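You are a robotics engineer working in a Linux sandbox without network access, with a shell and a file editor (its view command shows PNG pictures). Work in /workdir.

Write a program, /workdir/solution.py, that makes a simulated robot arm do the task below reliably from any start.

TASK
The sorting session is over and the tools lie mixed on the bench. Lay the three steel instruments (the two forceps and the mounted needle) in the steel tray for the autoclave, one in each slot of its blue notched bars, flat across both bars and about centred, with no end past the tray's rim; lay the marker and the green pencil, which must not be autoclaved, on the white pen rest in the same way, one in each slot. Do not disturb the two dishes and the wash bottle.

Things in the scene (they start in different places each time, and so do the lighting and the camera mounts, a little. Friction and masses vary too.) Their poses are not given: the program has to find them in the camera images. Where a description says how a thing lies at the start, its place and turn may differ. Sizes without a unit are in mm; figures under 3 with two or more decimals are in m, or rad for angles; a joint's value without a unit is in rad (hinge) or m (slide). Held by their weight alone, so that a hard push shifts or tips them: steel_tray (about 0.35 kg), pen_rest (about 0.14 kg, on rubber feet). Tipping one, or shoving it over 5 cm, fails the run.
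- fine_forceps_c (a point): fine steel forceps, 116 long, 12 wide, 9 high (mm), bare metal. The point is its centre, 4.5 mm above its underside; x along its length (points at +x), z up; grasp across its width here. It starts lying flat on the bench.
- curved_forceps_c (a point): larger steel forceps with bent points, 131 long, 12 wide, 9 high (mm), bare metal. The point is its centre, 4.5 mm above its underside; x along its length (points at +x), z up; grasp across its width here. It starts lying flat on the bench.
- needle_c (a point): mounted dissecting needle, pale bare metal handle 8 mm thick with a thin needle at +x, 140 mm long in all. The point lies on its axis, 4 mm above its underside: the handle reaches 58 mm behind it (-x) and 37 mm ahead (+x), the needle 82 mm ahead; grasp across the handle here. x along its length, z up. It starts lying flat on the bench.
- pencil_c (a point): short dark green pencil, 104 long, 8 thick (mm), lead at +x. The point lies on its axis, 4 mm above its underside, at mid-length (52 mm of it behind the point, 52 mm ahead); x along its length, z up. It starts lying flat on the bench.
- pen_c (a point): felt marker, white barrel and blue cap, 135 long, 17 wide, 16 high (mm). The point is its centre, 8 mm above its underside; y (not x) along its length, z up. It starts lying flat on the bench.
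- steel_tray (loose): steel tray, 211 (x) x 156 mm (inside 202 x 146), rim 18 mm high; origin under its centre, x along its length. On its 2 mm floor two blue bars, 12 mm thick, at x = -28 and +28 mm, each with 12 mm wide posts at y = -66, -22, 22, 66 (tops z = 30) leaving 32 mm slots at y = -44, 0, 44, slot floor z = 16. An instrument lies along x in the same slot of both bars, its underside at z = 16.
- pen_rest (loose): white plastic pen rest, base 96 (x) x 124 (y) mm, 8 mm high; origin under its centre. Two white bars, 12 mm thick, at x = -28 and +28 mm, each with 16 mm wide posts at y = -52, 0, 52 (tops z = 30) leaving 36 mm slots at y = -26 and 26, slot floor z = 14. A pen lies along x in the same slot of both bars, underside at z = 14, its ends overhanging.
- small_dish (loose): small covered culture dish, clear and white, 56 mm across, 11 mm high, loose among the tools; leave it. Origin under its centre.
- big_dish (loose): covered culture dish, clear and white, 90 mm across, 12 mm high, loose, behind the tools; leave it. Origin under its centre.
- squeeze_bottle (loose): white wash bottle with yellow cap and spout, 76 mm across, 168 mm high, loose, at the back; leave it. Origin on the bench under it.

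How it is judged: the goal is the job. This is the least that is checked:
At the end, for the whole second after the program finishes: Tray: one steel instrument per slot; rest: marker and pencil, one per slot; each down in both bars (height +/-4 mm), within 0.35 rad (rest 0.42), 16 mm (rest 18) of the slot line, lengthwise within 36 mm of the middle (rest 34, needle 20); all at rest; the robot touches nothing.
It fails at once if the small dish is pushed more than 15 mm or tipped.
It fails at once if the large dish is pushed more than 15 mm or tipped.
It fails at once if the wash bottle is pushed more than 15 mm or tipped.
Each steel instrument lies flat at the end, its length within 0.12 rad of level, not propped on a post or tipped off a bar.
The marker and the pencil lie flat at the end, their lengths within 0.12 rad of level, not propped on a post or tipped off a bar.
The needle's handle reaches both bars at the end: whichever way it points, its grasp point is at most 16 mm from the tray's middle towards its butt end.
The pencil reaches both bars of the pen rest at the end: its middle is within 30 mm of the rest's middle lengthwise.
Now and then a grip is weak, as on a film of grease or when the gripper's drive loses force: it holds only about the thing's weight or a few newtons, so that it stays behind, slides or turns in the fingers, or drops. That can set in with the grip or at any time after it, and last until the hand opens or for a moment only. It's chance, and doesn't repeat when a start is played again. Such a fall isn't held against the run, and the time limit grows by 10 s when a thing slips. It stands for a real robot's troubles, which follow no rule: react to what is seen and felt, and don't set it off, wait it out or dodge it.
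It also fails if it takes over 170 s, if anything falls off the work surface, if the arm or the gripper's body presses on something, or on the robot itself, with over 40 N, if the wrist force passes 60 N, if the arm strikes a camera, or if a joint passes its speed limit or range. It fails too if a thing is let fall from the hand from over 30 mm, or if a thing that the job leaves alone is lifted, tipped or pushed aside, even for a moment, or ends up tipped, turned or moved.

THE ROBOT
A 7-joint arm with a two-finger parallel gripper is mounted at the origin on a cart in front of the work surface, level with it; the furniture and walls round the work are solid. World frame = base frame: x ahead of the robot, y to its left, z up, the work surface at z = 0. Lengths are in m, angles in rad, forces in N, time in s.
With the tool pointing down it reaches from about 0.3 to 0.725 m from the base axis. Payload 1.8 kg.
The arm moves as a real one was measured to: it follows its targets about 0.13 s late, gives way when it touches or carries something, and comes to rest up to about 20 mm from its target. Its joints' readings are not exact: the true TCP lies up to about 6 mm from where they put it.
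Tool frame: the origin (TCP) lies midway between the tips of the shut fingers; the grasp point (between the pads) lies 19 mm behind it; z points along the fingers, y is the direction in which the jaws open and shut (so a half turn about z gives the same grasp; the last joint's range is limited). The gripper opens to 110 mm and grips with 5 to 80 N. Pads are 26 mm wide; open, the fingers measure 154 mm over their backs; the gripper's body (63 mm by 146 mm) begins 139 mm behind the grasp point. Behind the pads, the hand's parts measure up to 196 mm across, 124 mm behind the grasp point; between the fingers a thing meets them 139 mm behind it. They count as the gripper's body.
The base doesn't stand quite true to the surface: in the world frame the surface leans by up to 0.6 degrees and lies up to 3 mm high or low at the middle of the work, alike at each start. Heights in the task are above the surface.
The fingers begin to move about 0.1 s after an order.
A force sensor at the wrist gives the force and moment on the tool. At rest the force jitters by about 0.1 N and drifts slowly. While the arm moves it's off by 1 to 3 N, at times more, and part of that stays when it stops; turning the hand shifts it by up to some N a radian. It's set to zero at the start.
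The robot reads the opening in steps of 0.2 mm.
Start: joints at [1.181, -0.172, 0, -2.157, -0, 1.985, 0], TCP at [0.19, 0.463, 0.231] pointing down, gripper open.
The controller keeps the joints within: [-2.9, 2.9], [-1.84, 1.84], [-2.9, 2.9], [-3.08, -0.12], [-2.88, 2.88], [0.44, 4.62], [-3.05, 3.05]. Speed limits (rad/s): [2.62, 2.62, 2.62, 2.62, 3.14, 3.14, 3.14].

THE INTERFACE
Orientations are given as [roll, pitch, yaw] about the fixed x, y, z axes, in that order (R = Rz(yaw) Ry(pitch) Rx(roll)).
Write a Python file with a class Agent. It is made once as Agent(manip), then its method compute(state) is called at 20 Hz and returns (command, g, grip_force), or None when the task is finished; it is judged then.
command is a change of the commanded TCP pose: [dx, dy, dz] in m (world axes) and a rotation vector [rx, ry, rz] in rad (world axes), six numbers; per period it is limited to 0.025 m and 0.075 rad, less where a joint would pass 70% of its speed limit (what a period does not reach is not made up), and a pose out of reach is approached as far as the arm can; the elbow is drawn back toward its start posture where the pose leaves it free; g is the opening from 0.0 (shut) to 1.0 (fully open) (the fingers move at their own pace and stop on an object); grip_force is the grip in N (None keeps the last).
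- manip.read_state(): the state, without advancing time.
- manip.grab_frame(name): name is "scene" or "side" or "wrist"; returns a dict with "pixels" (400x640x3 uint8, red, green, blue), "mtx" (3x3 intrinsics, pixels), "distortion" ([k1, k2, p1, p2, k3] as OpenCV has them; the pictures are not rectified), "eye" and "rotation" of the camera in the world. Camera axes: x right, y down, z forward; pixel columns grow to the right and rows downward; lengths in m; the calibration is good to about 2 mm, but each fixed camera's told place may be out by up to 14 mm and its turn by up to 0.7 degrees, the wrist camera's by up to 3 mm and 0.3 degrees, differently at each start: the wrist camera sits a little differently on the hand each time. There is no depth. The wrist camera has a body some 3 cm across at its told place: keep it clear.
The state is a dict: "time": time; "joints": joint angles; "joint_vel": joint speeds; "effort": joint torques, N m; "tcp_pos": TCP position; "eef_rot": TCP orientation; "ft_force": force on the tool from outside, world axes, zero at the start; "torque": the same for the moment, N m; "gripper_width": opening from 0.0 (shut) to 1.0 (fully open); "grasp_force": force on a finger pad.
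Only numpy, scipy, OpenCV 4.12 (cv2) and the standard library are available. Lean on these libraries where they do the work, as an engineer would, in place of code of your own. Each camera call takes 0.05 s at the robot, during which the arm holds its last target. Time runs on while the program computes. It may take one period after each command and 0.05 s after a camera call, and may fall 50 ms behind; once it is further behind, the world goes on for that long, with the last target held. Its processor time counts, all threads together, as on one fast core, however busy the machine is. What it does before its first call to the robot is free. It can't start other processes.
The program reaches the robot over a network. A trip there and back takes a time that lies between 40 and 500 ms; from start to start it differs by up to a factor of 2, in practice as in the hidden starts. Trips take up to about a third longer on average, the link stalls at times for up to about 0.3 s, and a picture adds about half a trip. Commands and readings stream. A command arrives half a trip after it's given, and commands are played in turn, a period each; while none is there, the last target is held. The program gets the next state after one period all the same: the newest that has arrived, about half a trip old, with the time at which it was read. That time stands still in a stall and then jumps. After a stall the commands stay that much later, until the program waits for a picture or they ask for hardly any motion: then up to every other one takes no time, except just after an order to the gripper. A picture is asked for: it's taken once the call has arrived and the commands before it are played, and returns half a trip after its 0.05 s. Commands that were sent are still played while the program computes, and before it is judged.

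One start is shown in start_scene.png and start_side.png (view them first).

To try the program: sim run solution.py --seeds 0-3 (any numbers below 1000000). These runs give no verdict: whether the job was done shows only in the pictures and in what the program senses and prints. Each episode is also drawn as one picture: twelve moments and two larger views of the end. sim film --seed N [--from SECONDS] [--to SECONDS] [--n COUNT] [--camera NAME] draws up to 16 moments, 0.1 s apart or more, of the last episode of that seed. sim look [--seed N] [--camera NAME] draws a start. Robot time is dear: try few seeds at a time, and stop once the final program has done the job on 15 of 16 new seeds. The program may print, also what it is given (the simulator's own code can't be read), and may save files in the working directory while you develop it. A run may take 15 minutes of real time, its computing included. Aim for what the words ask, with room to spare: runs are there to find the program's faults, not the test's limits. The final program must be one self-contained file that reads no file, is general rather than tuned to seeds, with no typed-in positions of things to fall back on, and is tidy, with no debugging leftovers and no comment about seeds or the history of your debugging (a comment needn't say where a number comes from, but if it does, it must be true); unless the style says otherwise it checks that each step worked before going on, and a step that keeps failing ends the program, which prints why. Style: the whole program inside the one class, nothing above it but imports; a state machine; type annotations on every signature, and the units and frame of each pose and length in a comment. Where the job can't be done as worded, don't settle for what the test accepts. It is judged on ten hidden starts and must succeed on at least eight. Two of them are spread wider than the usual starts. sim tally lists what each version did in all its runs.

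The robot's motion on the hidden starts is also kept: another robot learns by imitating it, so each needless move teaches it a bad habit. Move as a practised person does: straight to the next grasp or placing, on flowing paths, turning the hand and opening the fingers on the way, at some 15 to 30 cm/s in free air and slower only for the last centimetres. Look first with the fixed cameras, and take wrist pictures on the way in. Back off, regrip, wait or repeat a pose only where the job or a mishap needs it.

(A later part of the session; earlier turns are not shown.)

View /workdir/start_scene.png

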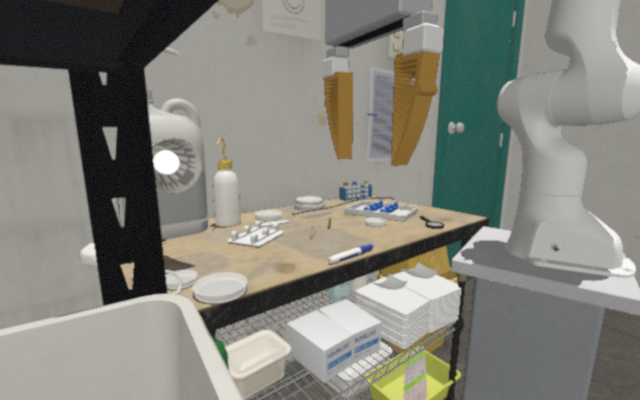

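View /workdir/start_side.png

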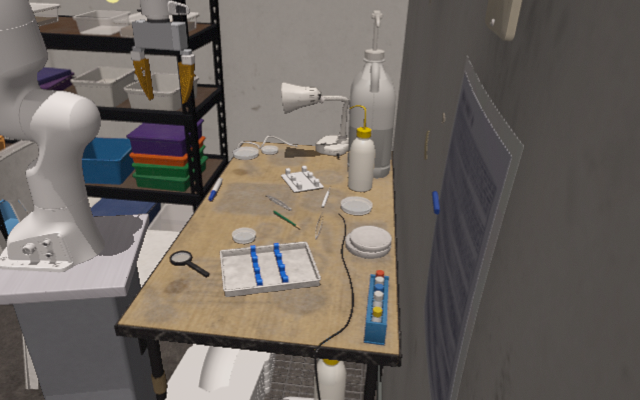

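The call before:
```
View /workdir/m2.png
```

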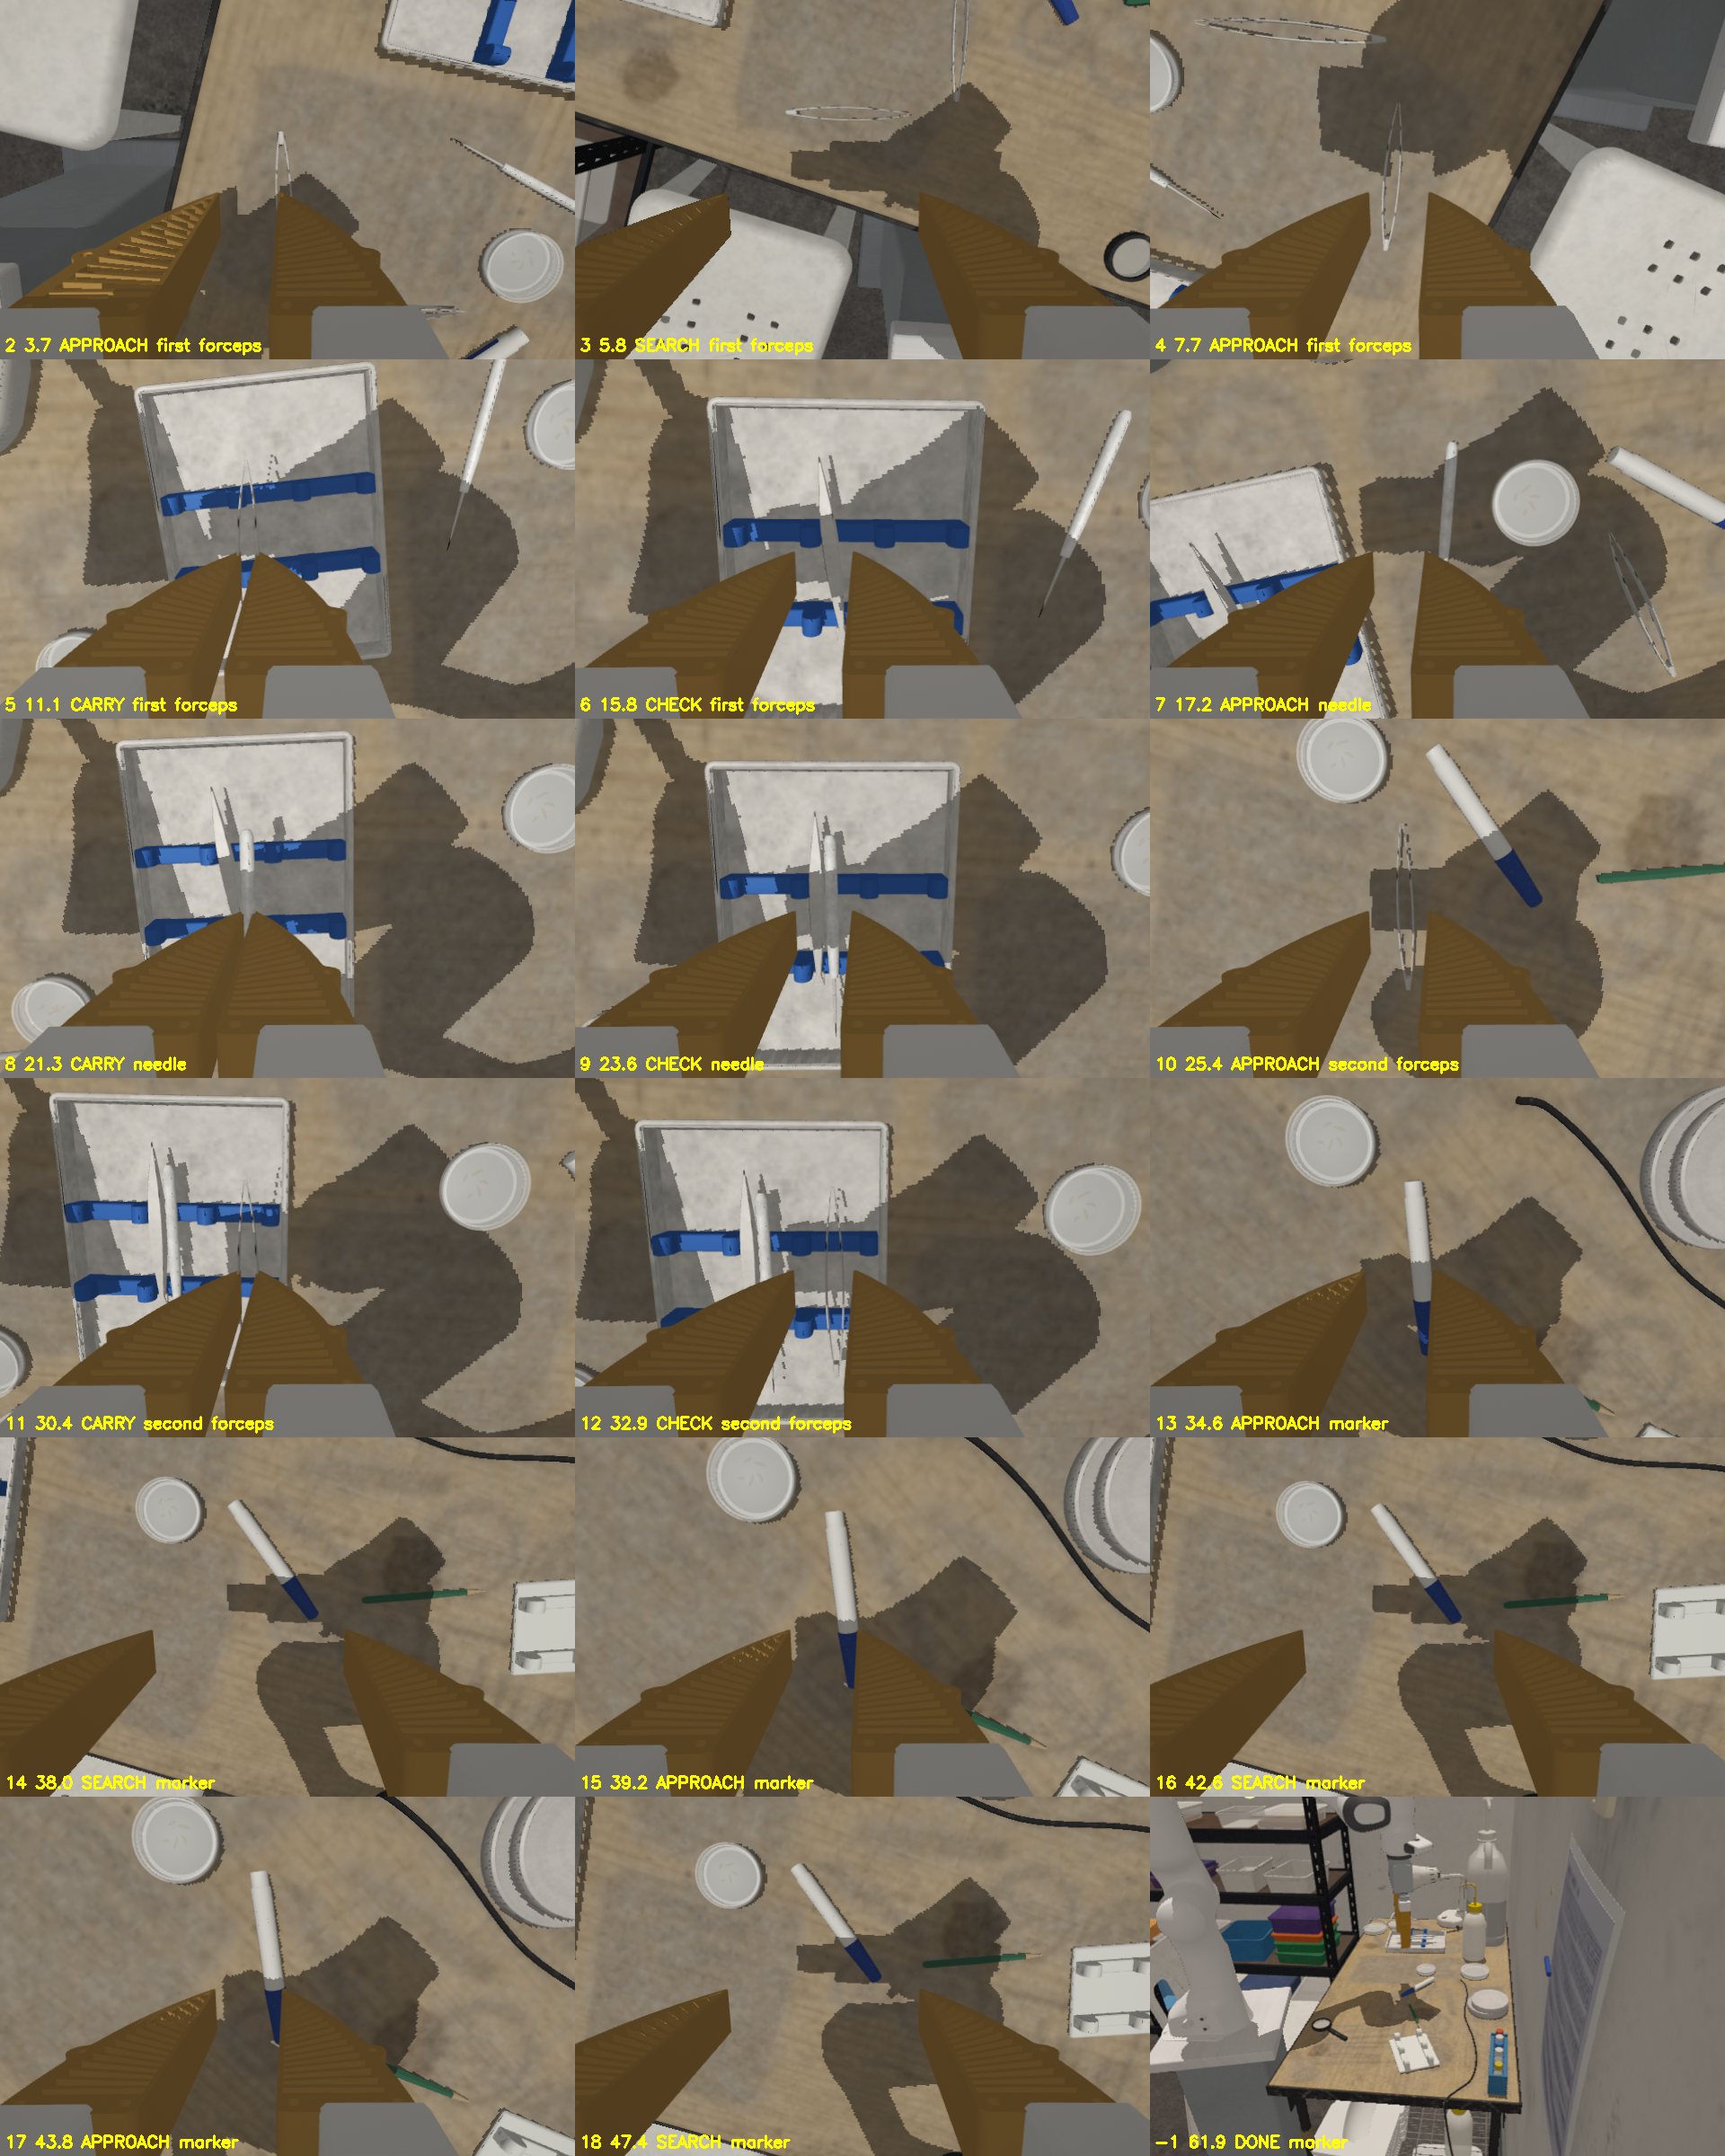

